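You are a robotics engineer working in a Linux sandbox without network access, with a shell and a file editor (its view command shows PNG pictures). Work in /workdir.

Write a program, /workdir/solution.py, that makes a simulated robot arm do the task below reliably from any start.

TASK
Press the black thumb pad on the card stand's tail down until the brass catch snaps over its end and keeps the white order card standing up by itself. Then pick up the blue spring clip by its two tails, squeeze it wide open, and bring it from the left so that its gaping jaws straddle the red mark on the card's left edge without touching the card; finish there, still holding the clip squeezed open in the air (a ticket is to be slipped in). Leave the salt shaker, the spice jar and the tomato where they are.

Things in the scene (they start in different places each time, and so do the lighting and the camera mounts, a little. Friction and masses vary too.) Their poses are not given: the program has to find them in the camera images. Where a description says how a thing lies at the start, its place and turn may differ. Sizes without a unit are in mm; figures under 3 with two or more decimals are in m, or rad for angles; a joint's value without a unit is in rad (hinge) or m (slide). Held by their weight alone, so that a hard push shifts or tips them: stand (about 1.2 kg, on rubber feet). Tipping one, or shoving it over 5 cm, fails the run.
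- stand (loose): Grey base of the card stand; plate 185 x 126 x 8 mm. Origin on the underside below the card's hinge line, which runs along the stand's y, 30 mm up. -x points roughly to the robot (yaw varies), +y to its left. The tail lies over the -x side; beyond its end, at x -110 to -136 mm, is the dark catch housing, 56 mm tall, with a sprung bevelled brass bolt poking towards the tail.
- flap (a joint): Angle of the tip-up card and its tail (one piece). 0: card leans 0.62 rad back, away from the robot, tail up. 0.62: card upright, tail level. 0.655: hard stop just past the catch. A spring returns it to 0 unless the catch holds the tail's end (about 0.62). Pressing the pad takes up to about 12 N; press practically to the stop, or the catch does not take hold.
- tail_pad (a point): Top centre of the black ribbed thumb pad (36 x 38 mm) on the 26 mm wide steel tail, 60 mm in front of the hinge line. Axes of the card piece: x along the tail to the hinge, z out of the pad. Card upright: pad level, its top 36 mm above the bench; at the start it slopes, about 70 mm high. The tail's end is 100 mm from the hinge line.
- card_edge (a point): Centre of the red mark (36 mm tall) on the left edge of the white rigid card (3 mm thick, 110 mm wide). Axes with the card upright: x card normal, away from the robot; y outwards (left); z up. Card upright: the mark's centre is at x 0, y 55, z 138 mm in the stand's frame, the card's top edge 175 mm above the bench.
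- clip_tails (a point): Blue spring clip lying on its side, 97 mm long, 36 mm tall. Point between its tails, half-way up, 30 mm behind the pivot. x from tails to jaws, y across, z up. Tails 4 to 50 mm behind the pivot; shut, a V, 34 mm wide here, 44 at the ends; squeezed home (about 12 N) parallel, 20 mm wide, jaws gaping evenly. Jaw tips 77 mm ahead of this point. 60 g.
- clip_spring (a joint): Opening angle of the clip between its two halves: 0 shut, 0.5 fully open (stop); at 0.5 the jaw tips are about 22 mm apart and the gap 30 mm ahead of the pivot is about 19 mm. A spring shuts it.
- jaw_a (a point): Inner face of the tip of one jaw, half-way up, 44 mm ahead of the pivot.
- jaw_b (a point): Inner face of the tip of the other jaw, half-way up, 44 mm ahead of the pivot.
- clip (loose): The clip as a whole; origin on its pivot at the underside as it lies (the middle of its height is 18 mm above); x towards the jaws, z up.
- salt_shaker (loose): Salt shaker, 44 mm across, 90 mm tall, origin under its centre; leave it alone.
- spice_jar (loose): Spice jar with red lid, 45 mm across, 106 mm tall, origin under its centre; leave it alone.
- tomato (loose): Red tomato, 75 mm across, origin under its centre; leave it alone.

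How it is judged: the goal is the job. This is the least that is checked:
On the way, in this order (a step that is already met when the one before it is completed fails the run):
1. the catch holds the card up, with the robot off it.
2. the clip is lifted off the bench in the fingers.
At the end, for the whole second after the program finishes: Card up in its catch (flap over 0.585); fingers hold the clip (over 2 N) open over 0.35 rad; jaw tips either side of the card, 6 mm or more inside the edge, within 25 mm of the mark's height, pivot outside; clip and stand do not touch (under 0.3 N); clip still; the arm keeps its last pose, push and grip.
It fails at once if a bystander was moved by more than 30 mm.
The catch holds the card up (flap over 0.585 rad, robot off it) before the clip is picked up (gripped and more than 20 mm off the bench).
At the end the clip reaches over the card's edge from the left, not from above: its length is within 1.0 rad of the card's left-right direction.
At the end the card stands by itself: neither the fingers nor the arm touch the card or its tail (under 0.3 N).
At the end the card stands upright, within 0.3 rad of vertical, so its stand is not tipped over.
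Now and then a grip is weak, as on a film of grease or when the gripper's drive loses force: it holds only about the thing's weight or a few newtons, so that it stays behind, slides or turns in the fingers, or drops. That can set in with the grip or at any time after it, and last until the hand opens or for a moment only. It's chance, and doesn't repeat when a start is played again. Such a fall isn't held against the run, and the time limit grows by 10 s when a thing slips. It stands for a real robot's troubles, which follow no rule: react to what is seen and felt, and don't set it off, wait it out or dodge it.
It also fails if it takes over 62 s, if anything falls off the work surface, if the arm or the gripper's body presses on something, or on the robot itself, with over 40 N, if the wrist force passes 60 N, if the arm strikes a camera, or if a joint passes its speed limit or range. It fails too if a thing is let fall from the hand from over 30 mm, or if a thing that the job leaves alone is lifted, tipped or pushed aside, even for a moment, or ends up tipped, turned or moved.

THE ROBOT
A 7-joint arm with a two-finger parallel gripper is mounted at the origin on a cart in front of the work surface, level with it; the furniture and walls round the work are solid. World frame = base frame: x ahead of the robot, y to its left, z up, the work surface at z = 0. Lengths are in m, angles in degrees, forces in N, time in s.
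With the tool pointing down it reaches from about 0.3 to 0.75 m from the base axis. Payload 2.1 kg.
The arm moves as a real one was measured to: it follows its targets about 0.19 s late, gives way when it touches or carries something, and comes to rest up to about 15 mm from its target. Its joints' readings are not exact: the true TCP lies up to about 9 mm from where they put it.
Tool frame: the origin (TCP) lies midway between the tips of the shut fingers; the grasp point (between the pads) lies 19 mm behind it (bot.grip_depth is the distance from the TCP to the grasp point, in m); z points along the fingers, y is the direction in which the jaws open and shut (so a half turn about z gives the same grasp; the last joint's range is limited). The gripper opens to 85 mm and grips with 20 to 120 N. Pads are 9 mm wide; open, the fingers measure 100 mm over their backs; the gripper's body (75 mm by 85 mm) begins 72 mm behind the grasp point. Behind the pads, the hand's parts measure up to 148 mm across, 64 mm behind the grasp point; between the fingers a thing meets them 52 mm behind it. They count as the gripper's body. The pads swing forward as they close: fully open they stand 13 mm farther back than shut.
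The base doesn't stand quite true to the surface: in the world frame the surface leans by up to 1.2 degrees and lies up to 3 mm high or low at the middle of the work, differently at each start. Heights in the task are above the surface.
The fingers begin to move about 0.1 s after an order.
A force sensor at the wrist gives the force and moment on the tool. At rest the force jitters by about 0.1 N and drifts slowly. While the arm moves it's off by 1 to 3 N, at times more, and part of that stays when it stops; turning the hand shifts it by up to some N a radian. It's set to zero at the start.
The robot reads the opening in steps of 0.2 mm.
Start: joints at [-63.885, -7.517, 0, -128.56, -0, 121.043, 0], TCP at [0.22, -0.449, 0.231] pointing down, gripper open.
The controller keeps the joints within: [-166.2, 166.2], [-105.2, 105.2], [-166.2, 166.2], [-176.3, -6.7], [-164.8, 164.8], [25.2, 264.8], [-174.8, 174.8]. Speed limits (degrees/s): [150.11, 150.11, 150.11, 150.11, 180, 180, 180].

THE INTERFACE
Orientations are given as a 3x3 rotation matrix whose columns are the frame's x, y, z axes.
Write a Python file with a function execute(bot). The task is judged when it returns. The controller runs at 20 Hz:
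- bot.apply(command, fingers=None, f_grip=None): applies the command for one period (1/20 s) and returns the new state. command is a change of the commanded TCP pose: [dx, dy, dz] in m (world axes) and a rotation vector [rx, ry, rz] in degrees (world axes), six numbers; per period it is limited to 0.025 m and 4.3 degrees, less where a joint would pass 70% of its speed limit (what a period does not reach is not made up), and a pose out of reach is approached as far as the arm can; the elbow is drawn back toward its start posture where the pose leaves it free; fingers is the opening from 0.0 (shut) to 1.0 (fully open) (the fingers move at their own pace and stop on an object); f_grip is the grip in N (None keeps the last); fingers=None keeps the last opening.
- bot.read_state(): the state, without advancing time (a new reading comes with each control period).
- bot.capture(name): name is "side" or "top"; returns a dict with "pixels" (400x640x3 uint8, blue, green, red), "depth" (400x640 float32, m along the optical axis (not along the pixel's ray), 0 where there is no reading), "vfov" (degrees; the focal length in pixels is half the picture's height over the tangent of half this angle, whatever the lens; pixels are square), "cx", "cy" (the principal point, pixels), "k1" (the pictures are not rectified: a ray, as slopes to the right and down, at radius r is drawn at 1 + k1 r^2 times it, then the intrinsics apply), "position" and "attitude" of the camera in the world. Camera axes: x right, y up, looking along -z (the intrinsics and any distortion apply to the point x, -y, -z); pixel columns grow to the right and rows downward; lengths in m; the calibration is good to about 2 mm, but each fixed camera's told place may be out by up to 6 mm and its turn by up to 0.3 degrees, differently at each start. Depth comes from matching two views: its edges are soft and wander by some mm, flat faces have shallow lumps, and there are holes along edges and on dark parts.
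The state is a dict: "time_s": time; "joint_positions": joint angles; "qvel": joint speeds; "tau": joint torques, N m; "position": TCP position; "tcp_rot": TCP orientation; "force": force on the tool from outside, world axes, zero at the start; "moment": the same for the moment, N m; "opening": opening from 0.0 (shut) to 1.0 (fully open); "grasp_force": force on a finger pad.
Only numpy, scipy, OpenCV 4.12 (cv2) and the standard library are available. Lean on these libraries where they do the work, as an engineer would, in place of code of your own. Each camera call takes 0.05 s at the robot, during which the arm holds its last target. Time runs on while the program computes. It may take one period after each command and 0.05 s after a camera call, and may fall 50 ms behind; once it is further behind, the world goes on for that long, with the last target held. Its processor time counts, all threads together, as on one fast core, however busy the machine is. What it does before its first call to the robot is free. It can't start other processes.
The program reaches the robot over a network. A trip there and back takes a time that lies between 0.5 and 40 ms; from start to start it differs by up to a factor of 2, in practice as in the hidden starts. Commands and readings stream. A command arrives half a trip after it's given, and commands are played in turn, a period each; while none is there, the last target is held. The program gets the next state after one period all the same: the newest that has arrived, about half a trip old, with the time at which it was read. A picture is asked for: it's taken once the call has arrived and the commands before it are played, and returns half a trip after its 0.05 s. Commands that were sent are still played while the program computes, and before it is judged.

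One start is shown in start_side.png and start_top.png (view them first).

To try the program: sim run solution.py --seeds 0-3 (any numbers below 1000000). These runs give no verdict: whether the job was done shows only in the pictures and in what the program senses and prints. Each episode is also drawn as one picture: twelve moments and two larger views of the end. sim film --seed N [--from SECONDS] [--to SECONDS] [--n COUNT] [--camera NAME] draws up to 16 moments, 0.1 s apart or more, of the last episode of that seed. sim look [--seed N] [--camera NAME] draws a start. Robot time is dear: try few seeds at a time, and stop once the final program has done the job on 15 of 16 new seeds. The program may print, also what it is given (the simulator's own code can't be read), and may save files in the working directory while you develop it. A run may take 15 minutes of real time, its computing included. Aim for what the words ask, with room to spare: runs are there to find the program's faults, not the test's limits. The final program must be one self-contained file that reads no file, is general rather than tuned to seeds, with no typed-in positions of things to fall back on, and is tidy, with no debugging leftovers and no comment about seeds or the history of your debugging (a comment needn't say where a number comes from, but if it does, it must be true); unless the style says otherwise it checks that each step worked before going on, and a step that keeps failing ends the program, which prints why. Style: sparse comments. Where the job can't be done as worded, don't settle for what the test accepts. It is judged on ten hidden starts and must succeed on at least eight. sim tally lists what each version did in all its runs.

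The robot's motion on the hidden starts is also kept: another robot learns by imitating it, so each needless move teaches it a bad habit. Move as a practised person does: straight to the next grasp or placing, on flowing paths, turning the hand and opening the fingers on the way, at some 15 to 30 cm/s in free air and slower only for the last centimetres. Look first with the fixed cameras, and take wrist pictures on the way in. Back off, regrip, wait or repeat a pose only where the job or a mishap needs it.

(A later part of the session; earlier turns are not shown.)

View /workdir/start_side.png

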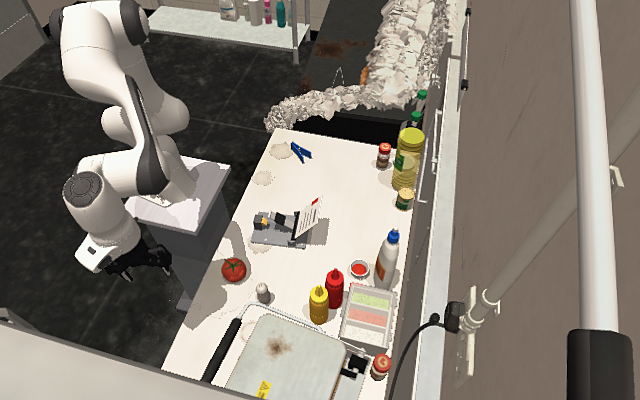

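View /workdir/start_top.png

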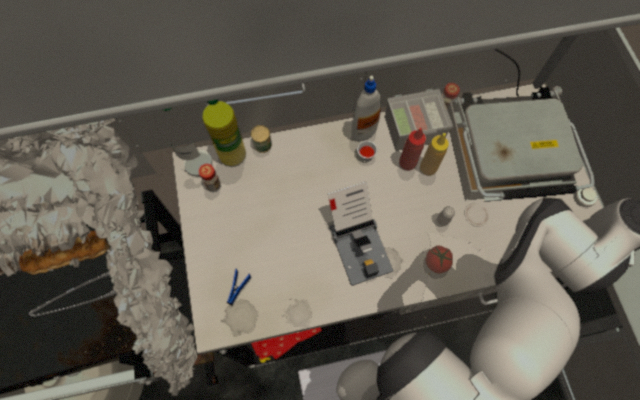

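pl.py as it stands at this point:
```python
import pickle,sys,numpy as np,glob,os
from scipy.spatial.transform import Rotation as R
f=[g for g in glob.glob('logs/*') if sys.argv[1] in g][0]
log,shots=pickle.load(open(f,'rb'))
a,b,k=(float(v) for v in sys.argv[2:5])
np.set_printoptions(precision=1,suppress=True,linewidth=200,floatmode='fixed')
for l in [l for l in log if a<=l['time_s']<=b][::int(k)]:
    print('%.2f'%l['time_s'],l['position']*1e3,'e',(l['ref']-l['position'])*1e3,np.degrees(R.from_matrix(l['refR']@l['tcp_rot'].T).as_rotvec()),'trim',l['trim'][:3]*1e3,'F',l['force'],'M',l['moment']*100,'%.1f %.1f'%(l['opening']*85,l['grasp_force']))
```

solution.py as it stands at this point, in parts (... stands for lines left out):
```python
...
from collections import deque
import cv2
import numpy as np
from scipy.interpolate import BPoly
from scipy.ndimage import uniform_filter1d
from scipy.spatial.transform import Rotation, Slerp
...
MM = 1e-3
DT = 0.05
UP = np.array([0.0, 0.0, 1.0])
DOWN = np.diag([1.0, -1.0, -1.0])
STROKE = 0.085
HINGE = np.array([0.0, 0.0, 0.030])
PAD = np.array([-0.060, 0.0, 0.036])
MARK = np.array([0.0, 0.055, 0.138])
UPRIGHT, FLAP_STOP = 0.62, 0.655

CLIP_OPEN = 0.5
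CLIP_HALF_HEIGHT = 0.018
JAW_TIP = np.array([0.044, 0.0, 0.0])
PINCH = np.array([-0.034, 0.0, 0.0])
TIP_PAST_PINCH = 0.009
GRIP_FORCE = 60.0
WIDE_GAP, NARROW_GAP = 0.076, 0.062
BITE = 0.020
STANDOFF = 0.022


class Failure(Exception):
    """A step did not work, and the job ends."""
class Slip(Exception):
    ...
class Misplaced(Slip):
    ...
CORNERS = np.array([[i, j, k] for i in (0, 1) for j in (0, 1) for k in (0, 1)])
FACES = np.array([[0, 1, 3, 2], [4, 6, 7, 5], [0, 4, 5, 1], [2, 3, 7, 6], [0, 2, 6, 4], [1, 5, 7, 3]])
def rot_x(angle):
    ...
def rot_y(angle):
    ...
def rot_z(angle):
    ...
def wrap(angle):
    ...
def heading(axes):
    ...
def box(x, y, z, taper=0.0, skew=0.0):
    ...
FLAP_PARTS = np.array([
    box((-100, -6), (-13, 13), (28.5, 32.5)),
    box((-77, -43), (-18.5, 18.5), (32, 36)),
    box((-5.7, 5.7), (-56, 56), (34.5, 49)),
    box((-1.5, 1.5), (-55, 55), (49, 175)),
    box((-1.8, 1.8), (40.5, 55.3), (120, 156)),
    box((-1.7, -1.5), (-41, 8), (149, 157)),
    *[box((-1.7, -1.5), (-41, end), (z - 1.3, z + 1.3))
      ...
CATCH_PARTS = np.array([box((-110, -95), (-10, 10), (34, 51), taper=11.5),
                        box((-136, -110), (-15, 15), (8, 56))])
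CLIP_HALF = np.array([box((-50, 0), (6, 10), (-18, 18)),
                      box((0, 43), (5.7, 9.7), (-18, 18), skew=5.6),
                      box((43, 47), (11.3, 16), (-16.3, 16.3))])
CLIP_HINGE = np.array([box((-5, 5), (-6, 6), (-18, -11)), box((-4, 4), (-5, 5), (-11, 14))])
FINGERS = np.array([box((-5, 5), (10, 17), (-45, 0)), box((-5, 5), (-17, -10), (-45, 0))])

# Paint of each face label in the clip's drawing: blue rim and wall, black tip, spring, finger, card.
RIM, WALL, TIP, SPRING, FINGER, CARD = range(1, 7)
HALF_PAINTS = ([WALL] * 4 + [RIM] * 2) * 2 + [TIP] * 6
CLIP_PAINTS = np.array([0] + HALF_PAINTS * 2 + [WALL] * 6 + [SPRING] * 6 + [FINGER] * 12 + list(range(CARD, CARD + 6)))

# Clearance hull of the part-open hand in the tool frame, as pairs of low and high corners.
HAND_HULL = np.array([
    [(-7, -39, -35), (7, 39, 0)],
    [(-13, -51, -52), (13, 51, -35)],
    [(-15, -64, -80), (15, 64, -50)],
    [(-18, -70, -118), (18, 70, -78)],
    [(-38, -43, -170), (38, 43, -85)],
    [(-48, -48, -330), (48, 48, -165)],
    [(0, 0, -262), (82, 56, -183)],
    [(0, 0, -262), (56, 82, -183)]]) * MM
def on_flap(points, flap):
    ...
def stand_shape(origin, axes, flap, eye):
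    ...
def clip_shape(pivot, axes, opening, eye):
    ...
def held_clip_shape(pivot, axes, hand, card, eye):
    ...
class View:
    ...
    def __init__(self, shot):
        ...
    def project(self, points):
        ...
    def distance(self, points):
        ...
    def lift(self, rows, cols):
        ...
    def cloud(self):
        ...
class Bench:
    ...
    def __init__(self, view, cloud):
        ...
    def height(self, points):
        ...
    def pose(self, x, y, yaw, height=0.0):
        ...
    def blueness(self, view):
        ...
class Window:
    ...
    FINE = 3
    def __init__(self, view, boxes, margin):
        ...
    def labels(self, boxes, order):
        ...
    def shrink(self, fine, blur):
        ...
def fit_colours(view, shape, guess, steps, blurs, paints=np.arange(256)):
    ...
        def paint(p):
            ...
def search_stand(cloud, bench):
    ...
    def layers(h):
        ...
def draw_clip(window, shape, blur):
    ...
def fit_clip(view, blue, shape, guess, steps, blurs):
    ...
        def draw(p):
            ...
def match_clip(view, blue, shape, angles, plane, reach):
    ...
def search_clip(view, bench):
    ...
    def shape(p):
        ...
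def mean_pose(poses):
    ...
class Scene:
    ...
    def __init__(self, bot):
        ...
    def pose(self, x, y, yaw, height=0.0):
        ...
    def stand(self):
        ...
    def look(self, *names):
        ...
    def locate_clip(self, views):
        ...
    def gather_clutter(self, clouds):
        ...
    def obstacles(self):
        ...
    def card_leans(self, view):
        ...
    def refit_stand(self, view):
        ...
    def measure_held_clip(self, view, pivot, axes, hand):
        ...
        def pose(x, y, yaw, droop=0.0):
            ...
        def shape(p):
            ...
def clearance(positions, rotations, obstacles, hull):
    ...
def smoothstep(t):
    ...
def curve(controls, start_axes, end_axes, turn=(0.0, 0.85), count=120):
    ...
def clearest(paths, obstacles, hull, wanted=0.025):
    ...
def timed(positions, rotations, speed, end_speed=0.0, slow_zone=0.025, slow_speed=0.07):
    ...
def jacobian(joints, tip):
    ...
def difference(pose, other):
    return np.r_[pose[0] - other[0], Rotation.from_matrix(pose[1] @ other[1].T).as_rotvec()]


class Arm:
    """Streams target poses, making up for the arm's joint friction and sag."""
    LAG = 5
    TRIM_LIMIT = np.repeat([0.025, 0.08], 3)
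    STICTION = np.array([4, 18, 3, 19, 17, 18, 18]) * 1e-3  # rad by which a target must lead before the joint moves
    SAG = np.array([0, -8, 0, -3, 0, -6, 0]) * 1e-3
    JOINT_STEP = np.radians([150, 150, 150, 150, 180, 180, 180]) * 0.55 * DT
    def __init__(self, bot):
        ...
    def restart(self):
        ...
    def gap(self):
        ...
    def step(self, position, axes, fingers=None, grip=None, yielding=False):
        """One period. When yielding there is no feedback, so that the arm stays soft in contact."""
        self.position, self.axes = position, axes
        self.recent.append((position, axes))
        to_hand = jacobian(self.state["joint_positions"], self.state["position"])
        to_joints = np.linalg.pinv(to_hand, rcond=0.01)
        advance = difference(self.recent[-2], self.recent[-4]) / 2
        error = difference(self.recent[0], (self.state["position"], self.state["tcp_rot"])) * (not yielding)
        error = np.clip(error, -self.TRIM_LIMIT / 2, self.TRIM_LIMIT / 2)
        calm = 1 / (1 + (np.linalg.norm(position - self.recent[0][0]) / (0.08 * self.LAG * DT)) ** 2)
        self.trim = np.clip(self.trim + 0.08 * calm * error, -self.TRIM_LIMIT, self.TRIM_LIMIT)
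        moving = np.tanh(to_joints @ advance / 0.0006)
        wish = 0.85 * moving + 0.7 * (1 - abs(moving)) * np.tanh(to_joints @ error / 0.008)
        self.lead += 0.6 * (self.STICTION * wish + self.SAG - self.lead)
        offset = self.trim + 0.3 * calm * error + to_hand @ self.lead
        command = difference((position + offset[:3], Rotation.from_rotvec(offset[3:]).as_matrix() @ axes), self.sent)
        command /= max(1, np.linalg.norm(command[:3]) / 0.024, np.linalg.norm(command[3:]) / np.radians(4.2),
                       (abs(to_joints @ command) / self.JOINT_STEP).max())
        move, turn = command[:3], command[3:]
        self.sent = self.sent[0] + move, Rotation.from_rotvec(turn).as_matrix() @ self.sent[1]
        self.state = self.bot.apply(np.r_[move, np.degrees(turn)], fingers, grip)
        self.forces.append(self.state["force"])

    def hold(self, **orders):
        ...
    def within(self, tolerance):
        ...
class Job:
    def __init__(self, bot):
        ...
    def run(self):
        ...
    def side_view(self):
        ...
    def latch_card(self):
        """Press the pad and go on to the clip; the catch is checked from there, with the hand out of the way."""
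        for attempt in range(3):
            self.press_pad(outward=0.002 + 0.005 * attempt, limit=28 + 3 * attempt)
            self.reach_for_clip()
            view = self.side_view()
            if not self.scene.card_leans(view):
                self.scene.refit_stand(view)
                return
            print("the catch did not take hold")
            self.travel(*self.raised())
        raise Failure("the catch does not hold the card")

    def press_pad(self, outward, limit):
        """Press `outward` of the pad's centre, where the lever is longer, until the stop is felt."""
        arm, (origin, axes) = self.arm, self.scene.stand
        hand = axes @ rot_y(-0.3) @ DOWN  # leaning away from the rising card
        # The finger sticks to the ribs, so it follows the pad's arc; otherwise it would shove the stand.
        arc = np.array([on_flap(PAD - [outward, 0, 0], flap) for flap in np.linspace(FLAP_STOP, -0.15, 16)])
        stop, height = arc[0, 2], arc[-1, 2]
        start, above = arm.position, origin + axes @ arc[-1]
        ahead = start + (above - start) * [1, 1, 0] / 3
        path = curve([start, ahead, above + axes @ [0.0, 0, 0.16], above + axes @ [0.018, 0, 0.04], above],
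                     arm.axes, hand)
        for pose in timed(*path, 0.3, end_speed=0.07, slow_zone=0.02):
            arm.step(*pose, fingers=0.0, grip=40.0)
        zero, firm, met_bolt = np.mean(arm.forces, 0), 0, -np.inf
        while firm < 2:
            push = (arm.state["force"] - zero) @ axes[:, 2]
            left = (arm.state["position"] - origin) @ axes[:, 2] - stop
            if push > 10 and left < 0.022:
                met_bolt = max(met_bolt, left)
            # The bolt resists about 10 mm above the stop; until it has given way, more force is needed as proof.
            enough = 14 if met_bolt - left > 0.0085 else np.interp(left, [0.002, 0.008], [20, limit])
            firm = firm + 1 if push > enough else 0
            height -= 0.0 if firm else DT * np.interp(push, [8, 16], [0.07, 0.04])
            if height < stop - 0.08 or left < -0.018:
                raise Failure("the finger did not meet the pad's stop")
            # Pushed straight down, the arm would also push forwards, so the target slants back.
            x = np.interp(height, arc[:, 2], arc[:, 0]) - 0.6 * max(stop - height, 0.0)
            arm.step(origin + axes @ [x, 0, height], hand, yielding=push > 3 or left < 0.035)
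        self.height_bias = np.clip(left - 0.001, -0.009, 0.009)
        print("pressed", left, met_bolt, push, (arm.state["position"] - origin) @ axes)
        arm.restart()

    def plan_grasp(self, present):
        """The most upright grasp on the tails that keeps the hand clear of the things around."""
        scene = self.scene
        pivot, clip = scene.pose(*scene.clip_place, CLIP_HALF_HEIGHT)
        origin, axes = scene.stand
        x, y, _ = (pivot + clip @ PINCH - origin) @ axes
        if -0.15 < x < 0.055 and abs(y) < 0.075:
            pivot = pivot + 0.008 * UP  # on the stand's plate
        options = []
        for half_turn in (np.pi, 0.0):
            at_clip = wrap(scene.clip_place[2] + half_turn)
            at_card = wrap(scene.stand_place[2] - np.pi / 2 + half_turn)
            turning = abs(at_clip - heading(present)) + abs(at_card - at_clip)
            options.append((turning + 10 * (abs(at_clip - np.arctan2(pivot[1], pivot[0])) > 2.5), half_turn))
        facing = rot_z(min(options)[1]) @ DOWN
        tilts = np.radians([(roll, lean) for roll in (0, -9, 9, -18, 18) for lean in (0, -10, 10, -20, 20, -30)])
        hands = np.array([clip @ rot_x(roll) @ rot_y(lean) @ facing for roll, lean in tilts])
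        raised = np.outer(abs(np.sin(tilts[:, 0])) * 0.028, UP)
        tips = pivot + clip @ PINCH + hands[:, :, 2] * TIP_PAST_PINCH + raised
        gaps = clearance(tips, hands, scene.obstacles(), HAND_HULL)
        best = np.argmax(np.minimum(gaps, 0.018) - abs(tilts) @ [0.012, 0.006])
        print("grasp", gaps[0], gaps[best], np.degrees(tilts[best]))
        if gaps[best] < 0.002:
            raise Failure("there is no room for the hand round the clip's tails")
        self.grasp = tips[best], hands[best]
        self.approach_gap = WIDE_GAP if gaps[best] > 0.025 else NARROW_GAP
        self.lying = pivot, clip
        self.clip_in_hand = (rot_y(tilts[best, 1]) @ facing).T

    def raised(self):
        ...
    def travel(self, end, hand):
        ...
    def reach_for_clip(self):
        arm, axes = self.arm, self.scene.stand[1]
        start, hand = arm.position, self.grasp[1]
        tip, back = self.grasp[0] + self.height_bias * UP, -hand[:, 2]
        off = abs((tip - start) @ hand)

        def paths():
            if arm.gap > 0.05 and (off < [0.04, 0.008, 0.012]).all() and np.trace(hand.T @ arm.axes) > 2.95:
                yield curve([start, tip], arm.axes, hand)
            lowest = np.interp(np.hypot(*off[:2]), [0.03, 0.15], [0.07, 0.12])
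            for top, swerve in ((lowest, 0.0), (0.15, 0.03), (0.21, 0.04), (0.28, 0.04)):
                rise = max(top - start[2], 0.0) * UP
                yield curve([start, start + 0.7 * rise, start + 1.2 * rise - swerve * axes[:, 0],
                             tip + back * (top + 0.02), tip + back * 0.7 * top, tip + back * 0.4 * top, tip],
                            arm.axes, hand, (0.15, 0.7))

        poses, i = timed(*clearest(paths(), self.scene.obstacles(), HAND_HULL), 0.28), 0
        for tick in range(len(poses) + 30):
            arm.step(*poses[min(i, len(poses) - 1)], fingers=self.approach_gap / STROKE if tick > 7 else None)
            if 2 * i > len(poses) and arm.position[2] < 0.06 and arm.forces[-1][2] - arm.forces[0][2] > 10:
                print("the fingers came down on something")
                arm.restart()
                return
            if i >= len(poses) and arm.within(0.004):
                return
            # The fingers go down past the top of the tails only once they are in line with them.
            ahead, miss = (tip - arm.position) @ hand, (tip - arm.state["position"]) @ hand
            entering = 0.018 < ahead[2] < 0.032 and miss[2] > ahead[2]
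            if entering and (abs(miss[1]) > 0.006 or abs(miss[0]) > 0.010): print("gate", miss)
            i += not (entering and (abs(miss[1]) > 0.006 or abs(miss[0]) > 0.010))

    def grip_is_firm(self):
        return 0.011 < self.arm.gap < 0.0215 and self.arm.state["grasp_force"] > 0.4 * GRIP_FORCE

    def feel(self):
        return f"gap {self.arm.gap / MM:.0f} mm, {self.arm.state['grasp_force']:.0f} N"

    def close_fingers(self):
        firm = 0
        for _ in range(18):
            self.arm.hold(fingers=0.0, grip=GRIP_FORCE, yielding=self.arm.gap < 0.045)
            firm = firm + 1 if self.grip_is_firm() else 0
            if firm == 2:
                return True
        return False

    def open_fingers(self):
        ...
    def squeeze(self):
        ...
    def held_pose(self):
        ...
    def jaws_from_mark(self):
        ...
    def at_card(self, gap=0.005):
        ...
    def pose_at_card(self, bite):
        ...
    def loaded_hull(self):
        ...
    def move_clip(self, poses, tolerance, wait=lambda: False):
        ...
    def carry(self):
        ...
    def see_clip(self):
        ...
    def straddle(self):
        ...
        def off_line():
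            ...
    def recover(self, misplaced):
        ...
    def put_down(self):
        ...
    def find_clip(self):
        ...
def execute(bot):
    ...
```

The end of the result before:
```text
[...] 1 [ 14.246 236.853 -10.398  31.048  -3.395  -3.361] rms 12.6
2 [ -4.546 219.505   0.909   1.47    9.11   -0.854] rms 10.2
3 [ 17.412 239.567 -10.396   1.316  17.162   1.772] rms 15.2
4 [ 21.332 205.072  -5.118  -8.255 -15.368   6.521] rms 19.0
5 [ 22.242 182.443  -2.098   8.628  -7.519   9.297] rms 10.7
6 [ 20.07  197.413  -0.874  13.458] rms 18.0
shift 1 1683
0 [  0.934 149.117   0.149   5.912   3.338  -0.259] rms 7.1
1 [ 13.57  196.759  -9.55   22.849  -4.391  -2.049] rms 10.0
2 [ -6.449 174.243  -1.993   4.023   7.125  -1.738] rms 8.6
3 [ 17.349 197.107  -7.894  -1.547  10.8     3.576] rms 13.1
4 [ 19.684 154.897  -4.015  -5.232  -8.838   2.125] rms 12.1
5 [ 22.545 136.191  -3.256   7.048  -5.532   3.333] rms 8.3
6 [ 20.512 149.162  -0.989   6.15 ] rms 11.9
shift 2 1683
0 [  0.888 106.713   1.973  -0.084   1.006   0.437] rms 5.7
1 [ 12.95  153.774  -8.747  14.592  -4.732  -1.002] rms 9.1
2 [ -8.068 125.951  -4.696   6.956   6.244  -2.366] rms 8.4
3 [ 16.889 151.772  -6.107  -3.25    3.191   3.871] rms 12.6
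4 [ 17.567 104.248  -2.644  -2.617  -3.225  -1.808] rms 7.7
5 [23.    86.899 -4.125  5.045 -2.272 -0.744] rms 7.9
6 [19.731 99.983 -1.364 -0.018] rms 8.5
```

```bash
cd /workdir; python3 - <<'E'
s=open('solution.py').read()
def rep(a,b):
    global s
    assert s.count(a)==1,a
    s=s.replace(a,b)
def between(a,b,new):
    global s
    i=s.index(a); j=s.index(b,i) if b else len(s)
    s=s[:i]+new+s[j:]
between("    STICTION =","    JOINT_STEP",'''    # By how much each joint's target must lead, in rad: to move at all, to stay put, per rad/s and per rad/s^2.
    STICTION = np.array([3, 15, 1, 18, 19, 22, 20]) * 1e-3
    SAG = np.array([0, -9, 0, -5, 0, -4, 0]) * 1e-3
    DRAG = np.array([0, 48, 20, 48, 0, -13, 0]) * 1e-3
    INERTIA = np.array([0, 15, 0, 4, 0, 0, 0]) * 1e-3
''')
between("        advance = difference(","        error = difference(",'''        earlier, later = (to_joints @ difference(self.recent[i + 2], self.recent[i]) / (2 * DT) for i in (0, 2))
        rate, acceleration = (earlier + later) / 2, (later - earlier) / (2 * DT)
''')
between("        moving = np.tanh","        offset = self.trim",'''        moving = np.tanh(later / 0.012)
        wish = 0.85 * moving + 0.7 * (1 - abs(moving)) * np.tanh(to_joints @ error / 0.008)
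        self.lead += 0.6 * (self.STICTION * wish - self.lead)
        lead = self.lead + self.SAG + self.DRAG * rate + self.INERTIA * acceleration
''')
rep("to_hand @ self.lead","to_hand @ lead")
rep("WIDE_GAP, NARROW_GAP = 0.076, 0.062","WIDE_GAP, NARROW_GAP = 0.080, 0.064")
rep("        self.approach_gap = WIDE_GAP if gaps[best] > 0.025 else NARROW_GAP\n","""        beside_fingers = clearance(tips[[best]], hands[[best]], obstacles, HAND_HULL[:4])[0]
        self.approach_gap = WIDE_GAP if beside_fingers > 0.02 else NARROW_GAP
""")
rep("        gaps = clearance(tips, hands, scene.obstacles(), HAND_HULL)\n","        obstacles = scene.obstacles()\n        gaps = clearance(tips, hands, obstacles, HAND_HULL)\n")
rep("# Clearance hull of the part-open hand in the tool frame, as pairs of low and high corners.","# Clearance hull of the part-open hand in the tool frame, as low and high corners: four for the fingers, then the rest.")
between("        poses, i = timed(*clearest(paths()","    def grip_is_firm",'''        poses = timed(*clearest(paths(), self.scene.obstacles(), HAND_HULL), 0.28, slow_zone=0.03, slow_speed=0.08)
        i, free_force = 0, np.inf
        for tick in range(len(poses) + 24):
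            arm.step(*poses[min(i, len(poses) - 1)], fingers=self.approach_gap / STROKE if tick > 7 else None)
            ahead, miss = (tip - arm.position) @ hand, (tip - arm.state["position"]) @ hand
            if miss[2] > 0.045:
                free_force = np.mean(arm.forces, 0)[2]
            elif 2 * i > len(poses) and arm.state["force"][2] - free_force > 8:
                print("the fingers came down on something")
                arm.restart()
                return
            if i >= len(poses) and arm.within(0.004):
                return
            # The fingers go down past the top of the tails only once they are in line with them.
            entering = 0.015 < ahead[2] < 0.03 and miss[2] > ahead[2]
            if entering: print("gate", miss.round(4))
            i += not (entering and abs(miss[1]) > (self.approach_gap - 0.046) / 3)

''')
rep("zero, firm, met_bolt = np.mean(arm.forces, 0), 0, -np.inf","zero, firm, met_bolt, peak = np.mean(arm.forces, 0), 0, -np.inf, 0.0")
rep("""            # The bolt resists about""","""            if peak > 13 and push < peak - 6:
                height, peak = height + min(0.0015 * (peak - 10), 0.022), -np.inf  # the bolt gave way: ease off
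            elif peak >= 0 and left > 0.004:
                peak = max(peak, push) if left < 0.022 else 0.0
            # The bolt resists about""")
rep("outward=0.002 + 0.005","outward=0.003 + 0.005")
rep("for _ in range(18):\n            self.arm.hold(fingers=0.0","for _ in range(19):\n            self.arm.hold(fingers=0.0")
open('solution.py','w').write(s)
E
echo "8 lift 60" > fault.txt; sim run dev.py --seeds 9 | cut -c1-170 | grep -v refit;  : > fault.txt; sim run dev.py --seeds 14,18,19,20 | cut -c1-170| grep -v refit;python3 pl.py 0.0530 2.6 11.5 2 | cut -c1-110
```

```text
seed 9: ran (25.67 s, 0.58 s of it while the program computed)
  peaks (forces smoothed over 0.04 s; joint_speed as a share of its limit): {'wrist_N': 32.24, 'joint_speed': 0.47}
  printed:
    grasp 0.0111663565 0.03192464 [ 0. 10.]
    pressed 0.002313860460899951 0.014582158605685187 20.027926545063963 [-6.46070680e-02  7.79920613e-05  3.83976000e-02]
    gate [ 0.0051 -0.0044  0.0521]
    gate [ 0.0039 -0.0043  0.0454]
    gate [ 0.0028 -0.0042  0.0398]
    gate [ 0.0016 -0.0041  0.0352]
    FAULT 8 9.2083
    at 9.4 s: the grip gave way (gap 32 mm, 6 N)
    grasp 0.019748973 0.019748973 [0. 0.]
    gate [0.0049 0.001  0.0454]
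    gate [0.0033 0.0016 0.0426]
    gate [0.002  0.0025 0.0393]
    gate [0.0007 0.0031 0.0357]
    held [-9.77130427e-04  2.77841067e-04  2.88905694e-01] 0.8169819167788128 [-0.00076796 -0.00536228  0.28016044 -0.10000969] 0.8218943887289843
    miss [ 0.02111765  0.03295469 -0.00165514]
    held [-0.00195487 -0.00544208 -0.01373078] 0.8738624635856029 [-0.00348446  0.0180381  -0.04916435  1.4548728 ] 0.9015833877260758
    at 16.7 s: the clip has turned in the fingers by 83 degrees
    grasp 0.10100512 0.10100512 [0. 0.]
    held [-0.00383786 -0.00519198  0.12820301] 0.8839417317959412 [-0.00335144 -0.01142653  0.12097116 -0.11141902] 0.9010368123585143
    miss [ 0.00756426  0.02184714 -0.00086983]
    held [ 0.00210817 -0.00432969 -0.01264822] 0.8833265045310472 [ 0.00206714 -0.01313671 -0.00635898 -0.13571956] 0.9040818478504727
    miss [ 0.00239855 -0.01837936 -0.00049405]
    done: the card is latched and the open clip straddles the mark
    worst across 2.7
    log 0.0809_0.1351
seed 9 drawn, picture: /workdir/pics/film_39_9.png
1 run
seed 14: ran (17.63 s, 0.46 s of it while the program computed)
  peaks (forces smoothed over 0.04 s; joint_speed as a share of its limit): {'wrist_N': 33.54, 'joint_speed': 0.42}
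  printed:
    grasp 0.050484207 0.050484207 [0. 0.]
    pressed 0.004066482729954322 0.0182903536430123 32.15363559643871 [-0.06368943 -0.00098719  0.04021649]
    gate [ 0.0542 -0.1717  0.0301]
    gate [ 0.0542 -0.1717  0.0306]
    gate [ 0.054  -0.1714  0.0307]
    gate [ 0.0539 -0.1718  0.0313]
    gate [ 0.0539 -0.1722  0.0317]
    gate [ 0.0545 -0.1726  0.0313]
    gate [ 0.0546 -0.1727  0.031 ]
    gate [ 0.0545 -0.1725  0.0311]
    gate [ 0.0544 -0.1725  0.0311]
    gate [ 0.0543 -0.1725  0.0312]
    gate [ 0.0542 -0.1725  0.0313]
    gate [ 0.0539 -0.1727  0.0314]
    gate [ 0.0538 -0.1728  0.0315]
    gate [ 0.0538 -0.1725  0.0314]
    gate [ 0.054  -0.172   0.0312]
    gate [ 0.0542 -0.1714  0.0309]
    gate [ 0.0545 -0.1709  0.0306]
    gate [ 0.0547 -0.1704  0.0304]
    gate [ 0.0548 -0.1702  0.0303]
    gate [ 0.0546 -0.1702  0.0304]
    gate [ 0.0545 -0.1704  0.0304]
    gate [ 0.0545 -0.1706  0.0305]
    gate [ 0.0545 -0.1709  0.0306]
    gate [ 0.0545 -0.1712  0.0306]
    gate [ 0.0544 -0.1715  0.0307]
    gate [ 0.0544 -0.1717  0.0307]
    gate [ 0.0544 -0.1718  0.0308]
    gate [ 0.0544 -0.1717  0.0307]
    gate [ 0.0544 -0.1716  0.0306]
    gate [ 0.0546 -0.1713  0.0305]
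    gate [ 0.0547 -0.1711  0.0304]
    gate [ 0.0549 -0.1709  0.0302]
    gate [ 0.055  -0.1709  0.0301]
    gate [ 0.055  -0.1709  0.0302]
    gate [ 0.0548 -0.1711  0.0303]
    gate [ 0.0547 -0.1713  0.0304]
    gate [ 0.0546 -0.1715  0.0305]
    gate [ 0.0545 -0.1716  0.0306]
    gate [ 0.0545 -0.1717  0.0306]
    gate [ 0.0546 -0.1717  0.0305]
    gate [ 0.0548 -0.1716  0.0304]
    gate [ 0.055  -0.1715  0.0302]
    gate [ 0.0552 -0.1714  0.0301]
    gate [ 0.0553 -0.1713  0.03  ]
    gate [ 0.0553 -0.1713  0.03  ]
    gate [ 0.0551 -0.1713  0.0301]
    gate [ 0.0549 -0.1714  0.0303]
    gate [ 0.0548 -0.1715  0.0304]
    gate [ 0.0547 -0.1715  0.0304]
    gate [ 0.0546 -0.1716  0.0304]
    gate [ 0.0547 -0.1716  0.0304]
    gate [ 0.0548 -0.1716  0.0303]
    gate [ 0.0549 -0.1716  0.0302]
    gate [ 0.0551 -0.1715  0.03  ]
    gate [ 0.0552 -0.1714  0.0299]
    at 7.9 s: the fingers did not get down round the tails
    grasp 0.053175315 0.053175315 [0. 0.]
    gate [ 0.0154 -0.0002  0.0428]
    gate [0.0162 0.0009 0.0334]
    gate [0.016  0.0011 0.026 ]
    gate [0.014  0.0008 0.0209]
    held [-0.00613533  0.00889447  0.146539  ] 0.8439674159723609 [-0.00633187  0.01023313  0.14811336  0.00721016] 0.8470614060481287
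    miss [ 0.001886    0.03559746 -0.00209019]
    held [-0.00023188 -0.00393223  0.00177627] 0.8959801989558477 [ 0.00013659 -0.00870134 -0.0018653  -0.06478038] 0.9120007852728732
    miss [ 0.00032043 -0.01610531 -0.00140112]
    done: the card is latched and the open clip straddles the mark
    worst across 0.8
    log 0.0530_0.1358
seed 18: ran (13.05 s, 0.49 s of it while the program computed)
  peaks (forces smoothed over 0.04 s; joint_speed as a share of its limit): {'wrist_N': 21.65, 'joint_speed': 0.55}
  printed:
    grasp 0.04783813 0.04783813 [0. 0.]
    pressed 0.0035203270263926764 0.01613076447184531 14.297824165827844 [-0.06203949 -0.00214735  0.03862954]
    gate [ 0.0045 -0.0061  0.0449]
    gate [ 0.0033 -0.0046  0.0384]
    gate [ 0.0021 -0.004   0.0328]
    gate [ 0.0011 -0.0041  0.028 ]
    held [-0.0094605   0.01522501  0.14452667] 0.9212997436305671 [-0.00688207  0.00931172  0.15537064 -0.09014626] 0.9247592823271725
    miss [ 0.0009074   0.04082161 -0.00227813]
    held [ 0.00074744 -0.00535353 -0.00036303] 0.9618905463776963 [ 0.00172205 -0.0081554   0.00429132 -0.07959628] 0.9669746306985455
    miss [-0.0015601  -0.01950955 -0.00089145]
    done: the card is latched and the open clip straddles the mark
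    worst across 0.4
    log 0.0377_0.1139
seed 19: ran (13.03 s, 0.38 s of it while the program computed)
  peaks (forces smoothed over 0.04 s; joint_speed as a share of its limit): {'wrist_N': 29.44, 'joint_speed': 0.42}
  printed:
    grasp 0.08132881 0.08132881 [0. 0.]
    pressed 0.005871291532216619 0.017987991350600314 25.91710452511061 [-0.06252469 -0.00329685  0.04020418]
    gate [ 0.0055 -0.0045  0.0507]
    gate [ 0.0046 -0.0028  0.0443]
    gate [ 0.0035 -0.0022  0.0388]
    gate [ 0.0023 -0.0024  0.0341]
    held [-0.00339488  0.00921994  0.12524138] 0.9050612029798633 [-0.00270411  0.00460988  0.13224474 -0.09240665] 0.9078619380811486
    miss [ 0.00274179  0.04042786 -0.00172403]
    held [ 0.00119034 -0.00687931 -0.01198121] 0.9270754783641368 [ 0.00274906 -0.01251889 -0.01355467 -0.114555  ] 0.9394663796806701
    miss [-0.00077308 -0.02295384 -0.00168081]
    done: the card is latched and the open clip straddles the mark
    worst across 0.9
    log 0.0552_0.1076
seed 20: ran (13.19 s, 0.43 s of it while the program computed)
  peaks (forces smoothed over 0.04 s; joint_speed as a share of its limit): {'wrist_N': 29.19, 'joint_speed': 0.51}
  printed:
    grasp 0.046081617 0.046081617 [0. 0.]
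    pressed 0.003771467941058336 0.017947354155298773 29.86311983077694 [-0.06139522 -0.00428153  0.03969573]
    gate [0.0158 0.0005 0.0384]
    gate [0.0159 0.0007 0.0299]
    gate [0.0152 0.0007 0.0235]
    gate [0.0135 0.0006 0.0195]
    held [-0.00633234  0.0060522   0.08904999] 0.9077357938567336 [-0.00634854  0.00414494  0.09610471 -0.0025628 ] 0.9141557513505201
    miss [ 0.00182571  0.03021141 -0.00244023]
    held [ 0.00015854 -0.00487473  0.01203677] 0.922717825186193 [ 0.00100029 -0.00803014  0.0053902  -0.04029371] 0.9235725744372609
    miss [ 0.00010257 -0.01971659 -0.00094333]
    done: the card is latched and the open clip straddles the mark
    worst across 1.1
    log 0.0795_0.1535
seed 14 drawn, picture: /workdir/pics/film_43_14.png
seed 18 drawn, picture: /workdir/pics/film_43_18.png
seed 19 drawn, picture: /workdir/pics/film_43_19.png
seed 20 drawn, picture: /workdir/pics/film_43_20.png
4 run
2.64 [465.2 -57.2 165.2] e [ 34.1  34.5 -22.1] [-0.1 -1.2  1.9] trim [-0.1 -1.9  1.0] F [0.7 0.7 0.8] M [-3.3 
2.74 [479.8 -38.2 153.9] e [ 27.0  27.0 -27.3] [-0.1 -0.8  0.8] trim [ 0.0 -2.0  1.1] F [1.6 0.3 1.1] M [-2.9 
2.84 [491.9 -21.1 139.9] e [ 18.8  16.4 -28.5] [-0.3 -0.4  0.4] trim [ 0.2 -2.0  1.2] F [1.0 0.7 1.3] M [ 2.8 
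2.94 [500.1  -9.5 125.2] e [ 11.7   7.8 -25.9] [-0.1 -0.3 -0.1] trim [ 0.4 -2.0  1.3] F [ 0.7  2.3 -0.4] M [ 3
3.04 [503.3  -3.8 110.3] e [  8.2   3.0 -19.3] [ 0.1 -0.3 -0.4] trim [ 0.7 -2.1  1.3] F [-0.0  0.1 -0.7] M [ 0
3.14 [502.4  -1.8  96.0] e [  8.0   1.3 -11.8] [ 0.0 -0.8 -0.3] trim [ 1.3 -2.2  1.4] F [ 2.1  0.8 -0.6] M [-3
3.24 [501.6  -1.9  85.3] e [ 7.1  1.1 -7.9] [-0.0 -0.9 -0.2] trim [ 2.1 -2.1  1.8] F [ 0.5  0.3 -0.5] M [-3.3 
3.34 [500.5  -2.6  77.0] e [ 3.3  0.8 -6.3] [-0.0 -1.0 -0.0] trim [ 3.0 -2.0  2.3] F [ 0.5 -0.1  3.3] M [ 6.9 
3.44 [499.5  -3.1  71.4] e [-1.6  0.3 -7.7] [-0.1 -0.9  0.2] trim [ 3.0 -2.0  2.3] F [0.5 0.6 4.3] M [ 1.8 46.
3.54 [496.0  -4.0  66.4] e [-2.5  0.2 -9.8] [-0.2 -0.7  0.4] trim [ 3.3 -1.9  2.5] F [3.4 1.5 1.5] M [ 44.4 -4
3.64 [493.2  -4.6  60.9] e [ -2.9   0.1 -11.3] [-0.2 -0.4  0.5] trim [ 3.6 -1.8  2.7] F [3.5 2.1 1.3] M [ 32.7
3.74 [490.6  -5.1  54.0] e [ -2.6   0.2 -11.4] [-0.3 -0.3  0.5] trim [ 3.6 -1.8  2.7] F [5.0 1.5 2.3] M [ 47.1
3.84 [489.5  -5.4  48.0] e [ -2.8   0.2 -12.4] [-0.2 -0.0  0.5] trim [ 3.6 -1.8  2.7] F [-2.4  1.9 14.6] M [56
3.94 [489.0  -5.4  46.5] e [ -2.8   0.1 -15.4] [-0.1  0.5  0.5] trim [ 3.6 -1.8  2.7] F [-1.4  1.6 14.4] M [39
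4.04 [489.3  -5.5  46.8] e [ -5.0  -0.3 -20.2] [0.0 1.0 0.4] trim [ 3.6 -1.8  2.7] F [-3.9  1.1 12.9] M [37.4 
4.14 [489.2  -5.5  46.6] e [ -7.9  -0.8 -25.0] [0.1 1.2 0.4] trim [ 3.6 -1.8  2.7] F [-5.0  2.0 16.5] M [75.4 
4.24 [488.8  -5.5  46.1] e [ -9.8  -1.3 -28.6] [0.3 1.7 0.3] trim [ 3.6 -1.8  2.7] F [-3.0  2.7 20.1] M [ 91.8
4.34 [488.5  -5.5  45.2] e [-11.9  -1.8 -31.7] [0.5 2.2 0.3] trim [ 3.6 -1.8  2.7] F [-3.0  3.4 21.4] M [ 99.9
4.44 [488.3  -5.5  44.2] e [-14.0  -2.2 -34.7] [0.7 2.7 0.3] trim [ 3.6 -1.8  2.7] F [-3.1  4.0 23.4] M [118.1
4.54 [486.2  -5.7  38.8] e [ -3.0  -0.2 -14.0] [0.6 2.6 0.4] trim [ 3.6 -1.8  2.7] F [5.2 1.4 5.0] M [  19.7 -
4.64 [485.4  -6.3  33.8] e [ -4.2  -0.1 -12.4] [0.6 2.5 0.5] trim [ 3.6 -1.8  2.7] F [-14.8   3.3  31.8] M [10
4.74 [486.5  -6.7  38.1] e [-0.8  0.3 -0.3] [ 0.0  0.1 -0.1] trim [ 3.6 -1.8  2.7] F [-2.7  2.9  6.0] M [ 72.6
4.84 [486.6  -6.4  38.7] e [-0.9 -0.0 -0.9] [-0.0  0.0 -0.1] trim [ 3.5 -1.8  2.3] F [-1.6 -0.1  4.2] M [-22.1
4.94 [487.0  -7.1  39.6] e [-1.3  0.7 -1.8] [-0.0  0.1 -0.0] trim [ 3.3 -1.8  1.8] F [1.2 0.4 0.5] M [-3.3 48.
5.04 [486.4  -7.8  39.0] e [-0.8  1.4 -1.2] [-0.0  0.1  0.1] trim [ 3.2 -1.6  1.6] F [1.8 1.8 2.4] M [43.8  9.
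5.14 [486.6  -7.6  39.1] e [-0.9  1.2 -1.3] [-0.0  0.1 -0.0] trim [ 3.0 -1.4  1.4] F [ 0.6 -0.2  1.8] M [-10.7
5.24 [486.8  -7.5  39.3] e [-1.1  1.1 -1.5] [ 0.0  0.1 -0.1] trim [ 2.9 -1.2  1.2] F [ 1.0 -0.8  2.5] M [-24.3
5.34 [487.2  -7.6  39.5] e [-1.5  1.2 -1.7] [ 0.0  0.2 -0.1] trim [ 2.7 -1.0  0.9] F [ 1.0 -0.1  0.1] M [-8.8 
5.44 [486.8  -7.0  39.2] e [-1.1  0.5 -1.4] [-0.0  0.1 -0.0] trim [ 2.4 -0.9  0.6] F [ 0.4 -0.4  0.1] M [-3.1 
5.54 [485.8  -6.1  38.6] e [-0.2 -0.3 -0.8] [-0.0  0.0 -0.1] trim [ 2.3 -0.8  0.4] F [1.1 0.0 0.2] M [-3.3 54.
5.64 [485.4  -5.6  38.3] e [ 0.3 -0.8 -0.5] [-0.0 -0.0 -0.1] trim [ 2.3 -0.9  0.3] F [ 1.0  0.3 -0.1] M [-1.4 
5.74 [485.7  -5.6  38.4] e [ 0.0 -0.8 -0.6] [ 0.0 -0.0 -0.2] trim [ 2.3 -1.0  0.3] F [1.0 0.2 0.1] M [-3.9 55.
5.84 [485.9  -6.1  38.5] e [-0.3 -0.3 -0.7] [ 0.0 -0.0 -0.2] trim [ 2.3 -1.1  0.2] F [ 0.9 -0.0 -0.0] M [-3.3 
5.94 [486.2  -6.6  38.7] e [-0.5  0.2 -0.9] [ 0.0  0.0 -0.1] trim [ 2.3 -1.2  0.0] F [0.6 0.2 0.2] M [-4.7 54.
6.04 [486.3  -6.9  38.7] e [-0.7  0.4 -0.9] [-0.0  0.0  0.0] trim [ 2.2 -1.1 -0.1] F [1.0 0.0 0.1] M [-3.9 53.
6.14 [486.2  -6.7  38.6] e [-0.5  0.3 -0.8] [-0.0 -0.0 -0.0] trim [ 2.1 -1.0 -0.3] F [ 0.9 -0.0 -0.1] M [-3.2 
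6.24 [485.8  -6.4  38.3] e [-0.1 -0.0 -0.5] [ 0.0 -0.1 -0.1] trim [ 2.0 -1.0 -0.4] F [1.1 0.4 0.0] M [-2.5 51.
6.34 [485.4  -6.3  38.1] e [ 0.2 -0.1 -0.3] [ 0.0 -0.1 -0.1] trim [ 2.0 -1.0 -0.5] F [0.8 0.0 0.1] M [-2.6 53.
6.44 [485.7  -6.4  38.2] e [ 0.0  0.0 -0.4] [ 0.0 -0.1 -0.1] trim [ 2.0 -1.0 -0.5] F [1.1 0.3 0.3] M [-3.2 53.
6.54 [486.1  -6.7  38.5] e [-0.4  0.3 -0.7] [ 0.0 -0.0 -0.0] trim [ 2.0 -1.0 -0.6] F [1.0 0.2 0.2] M [-2.9 54.
6.64 [486.2  -6.9  38.6] e [-0.5  0.5 -0.8] [ 0.0 -0.0 -0.0] trim [ 2.0 -1.0 -0.7] F [1.1 0.2 0.2] M [-2.9 54.
6.74 [485.9  -6.9  38.4] e [-0.2  0.5 -0.6] [ 0.0 -0.0 -0.0] trim [ 1.9 -0.9 -0.8] F [1.1 0.4 0.3] M [-4.8 52.
6.84 [485.4  -6.8  38.1] e [ 0.3  0.4 -0.3] [ 0.0 -0.1 -0.0] trim [ 1.9 -0.8 -0.9] F [ 0.7  0.2 -0.2] M [-4.3 
6.94 [485.3  -6.8  38.0] e [ 0.3  0.4 -0.2] [ 0.0 -0.1  0.0] trim [ 1.9 -0.7 -0.9] F [0.7 0.1 0.2] M [-2.0 54.
7.04 [485.7  -6.8  38.3] e [-0.0  0.3 -0.5] [ 0.0 -0.0 -0.0] trim [ 2.0 -0.7 -1.0] F [1.1 0.4 0.1] M [-1.3 54.
7.14 [485.9  -6.8  38.4] e [-0.3  0.4 -0.6] [ 0.1  0.0 -0.0] trim [ 1.9 -0.6 -1.1] F [0.9 0.3 0.2] M [-2.6 54.
7.24 [486.0  -6.8  38.4] e [-0.3  0.4 -0.6] [ 0.1 -0.0 -0.0] trim [ 1.9 -0.6 -1.2] F [0.8 0.3 0.1] M [-0.6 52.
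7.34 [485.8  -6.9  38.1] e [-0.1  0.5 -0.3] [ 0.0 -0.0 -0.0] trim [ 1.8 -0.5 -1.2] F [0.6 0.3 0.3] M [-3.6 51.
7.44 [485.4  -6.9  37.8] e [ 0.2  0.5 -0.0] [ 0.0 -0.1  0.0] trim [ 1.8 -0.4 -1.3] F [ 0.9  0.1 -0.1] M [-3.2 
7.54 [485.4  -6.8  37.8] e [0.3 0.4 2.5] [ 0.0 -0.1  0.0] trim [ 1.9 -0.3 -1.3] F [0.8 0.2 0.1] M [-4.0 53.5 -
7.64 [485.6  -6.9  38.0] e [ 0.0  0.7 12.2] [ 0.0 -0.1 -0.0] trim [ 1.9 -0.3 -1.3] F [0.7 0.4 0.1] M [-6.8 55.
7.74 [488.1  -5.9  42.2] e [-2.7  1.9 24.5] [-0.2  0.4  0.1] trim [ 1.9 -0.3 -1.3] F [ 0.8  0.5 -1.7] M [ 0.1 
7.84 [492.3  -6.2  54.9] e [-7.6 10.7 31.0] [-0.3  1.5  0.6] trim [ 1.8 -0.3 -1.4] F [ 0.1  0.8 -1.1] M [-6.6 
7.99 [494.8   0.9  81.2] e [-10.6  11.0  13.0] [ 0.2  2.2 -0.0] trim [ 1.6 -0.3 -1.7] F [2.5 1.1 0.7] M [-2.3 
8.19 [491.3  11.0 101.4] e [-7.2  0.8 -7.1] [ 0.8  1.6 -0.4] trim [ 1.0 -0.8 -2.4] F [1.9 1.1 1.9] M [ 0.2 50.
8.40 [470.4  14.7  74.5] e [13.7 -2.9 19.8] [-0.8 -2.1  0.0] trim [ 0.9 -1.3 -2.8] F [-0.2  0.2 -0.6] M [ 0.6 
8.50 [468.1  12.3  68.2] e [16.0 -0.5 29.9] [-1.2 -2.6  0.6] trim [ 2.8 -1.7 -0.9] F [ 0.3 -0.0 -2.4] M [-4.2 
8.60 [479.8   8.3  78.5] e [ 4.3  3.6 29.1] [-0.8 -0.8  0.8] trim [ 4.3 -1.6  0.7] F [ 0.3 -0.6 -1.8] M [-3.3 
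8.70 [495.0   5.9  97.5] e [-10.8   6.0  26.2] [-0.1  1.4  0.6] trim [ 4.4 -1.3  1.4] F [ 2.3 -0.5  0.9] M [-4
8.80 [505.7   4.8 119.7] e [-21.5   7.1  25.9] [0.5 3.0 0.4] trim [ 4.0 -1.1  1.3] F [2.7 0.0 0.7] M [-1.6 55.
8.90 [511.6   3.9 144.4] e [-27.5   7.9  23.6] [0.9 3.8 0.2] trim [ 3.7 -1.0  1.1] F [ 1.6 -1.0  0.3] M [-1.1 
9.00 [513.9   3.9 170.5] e [-29.8   7.9  16.1] [ 1.0  4.3 -0.1] trim [ 3.5 -0.8  0.8] F [ 2.1 -0.8  0.6] M [-3
9.10 [510.7   6.1 191.3] e [-26.5   5.7   9.7] [ 0.8  4.0 -0.3] trim [ 3.2 -0.6  0.5] F [ 0.6  0.5 -0.1] M [-1
9.20 [504.6   9.4 204.6] e [-20.4   2.5   6.8] [0.3 3.3 0.1] trim [ 2.7 -0.5  0.0] F [1.4 0.3 0.6] M [-1.2 57.
9.30 [499.0  11.5 213.2] e [-14.9   0.3   4.3] [0.1 2.6 0.1] trim [ 1.9 -0.3 -0.7] F [0.3 1.1 0.7] M [-1.5 56.
9.40 [494.3  11.9 218.0] e [-10.2  -0.0   1.7] [0.2 1.9 0.0] trim [ 0.7 -0.3 -1.8] F [0.3 0.0 0.2] M [-1.0 54.
9.55 [488.0  11.4 218.7] e [-3.9  0.5  1.3] [ 0.2  0.8 -0.0] trim [-0.6 -0.3 -2.5] F [0.9 0.2 0.6] M [-4.1 56.
9.70 [484.9  11.4 217.3] e [-1.1  4.0  1.0] [ 0.0  0.1 -0.2] trim [-1.0 -0.2 -2.5] F [1.0 0.1 0.2] M [-3.7 52.
9.80 [483.4  12.5 216.0] e [-0.3 11.7 -2.3] [-0.2 -0.1  0.1] trim [-1.1 -0.2 -2.2] F [ 1.3 -0.2  1.0] M [-7.3 
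9.90 [478.7  17.0 209.5] e [ 3.2 21.8 -3.8] [-0.7 -0.8  0.7] trim [-1.0 -0.3 -1.9] F [ 0.3 -0.4 -0.2] M [-9.9 
10.00 [473.6  26.4 198.7] e [ 6.7 32.2 -4.9] [-1.1 -1.3  1.2] trim [-0.8 -0.3 -1.6] F [ 1.1 -1.4  0.1] M [-13.
10.10 [468.8  41.6 185.0] e [ 9.8 38.0 -5.2] [-1.5  0.2  2.7] trim [-0.6 -0.4 -1.3] F [ 1.9 -1.4  0.4] M [-12.
10.20 [463.8  61.5 170.0] e [13.3 36.6 -4.0] [-1.4  2.2  3.9] trim [-0.4 -0.4 -1.1] F [-0.4  1.6 -1.8] M [-8.2
10.30 [463.0  83.7 158.8] e [12.7 31.2 -6.8] [-1.3  4.3  4.1] trim [-0.2 -0.5 -0.9] F [ 0.6  1.5 -0.9] M [-0.9
10.40 [465.2 104.5 151.5] e [  9.2  26.2 -14.7] [-1.5  5.8  4.1] trim [ 0.0 -0.5 -0.7] F [0.5 0.1 0.6] M [ 2.8
10.50 [467.8 121.6 144.5] e [  5.5  24.4 -25.3] [-1.7  6.2  3.9] trim [ 0.2 -0.7 -0.5] F [ 0.1 -0.1  1.0] M [ 
10.60 [469.0 135.8 133.5] e [  3.3  23.9 -35.2] [-1.5  5.1  2.9] trim [ 0.3 -0.8 -0.4] F [ 1.3 -0.3  1.5] M [ 
10.70 [469.0 149.1 116.6] e [  2.6  19.7 -39.4] [-0.8  2.5  1.3] trim [ 0.4 -0.8 -0.3] F [1.6 0.4 1.2] M [ 0.8
10.80 [468.3 160.6  95.6] e [  3.1  12.6 -36.5] [-0.3  0.9  0.4] trim [ 0.5 -0.9 -0.3] F [3.7 0.6 0.8] M [13.2
10.90 [462.6 166.5  71.7] e [  8.7   8.3 -26.9] [ 0.3 -0.3  0.1] trim [ 0.6 -0.9 -0.2] F [-0.2  2.2  0.7] M [ 
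11.00 [457.2 169.3  49.0] e [ 14.2   5.9 -14.5] [ 0.4 -1.3  0.0] trim [ 1.0 -0.8  0.1] F [ 1.6  1.8 -0.6] M [ 
11.10 [456.2 170.1  32.1] e [15.1  5.2 -5.6] [ 0.3 -1.5  0.1] trim [ 1.7 -0.5  0.7] F [ 0.7 -0.1 -0.4] M [ 2.9
11.20 [461.5 171.1  24.2] e [ 9.9  4.2 -5.6] [-0.1 -0.9  0.2] trim [ 2.7 -0.2  1.6] F [ 0.4  0.0 -1.2] M [ 0.1
11.30 [468.6 172.5  21.6] e [  2.9   2.8 -10.1] [-0.3 -0.1  0.3] trim [3.3 0.1 2.3] F [ 1.7 -0.5  1.2] M [2.6 
11.40 [472.5 173.8  18.1] e [ -1.0   1.4 -10.8] [-0.3  0.2  0.3] trim [3.5 0.3 2.7] F [0.9 0.4 0.9] M [ 1.1  6
11.50 [473.9 175.0  13.6] e [-2.4  0.2 -7.4] [-0.3  0.3  0.2] trim [3.3 0.5 2.7] F [ 0.3  0.4 -0.3] M [ 1.3  9
```

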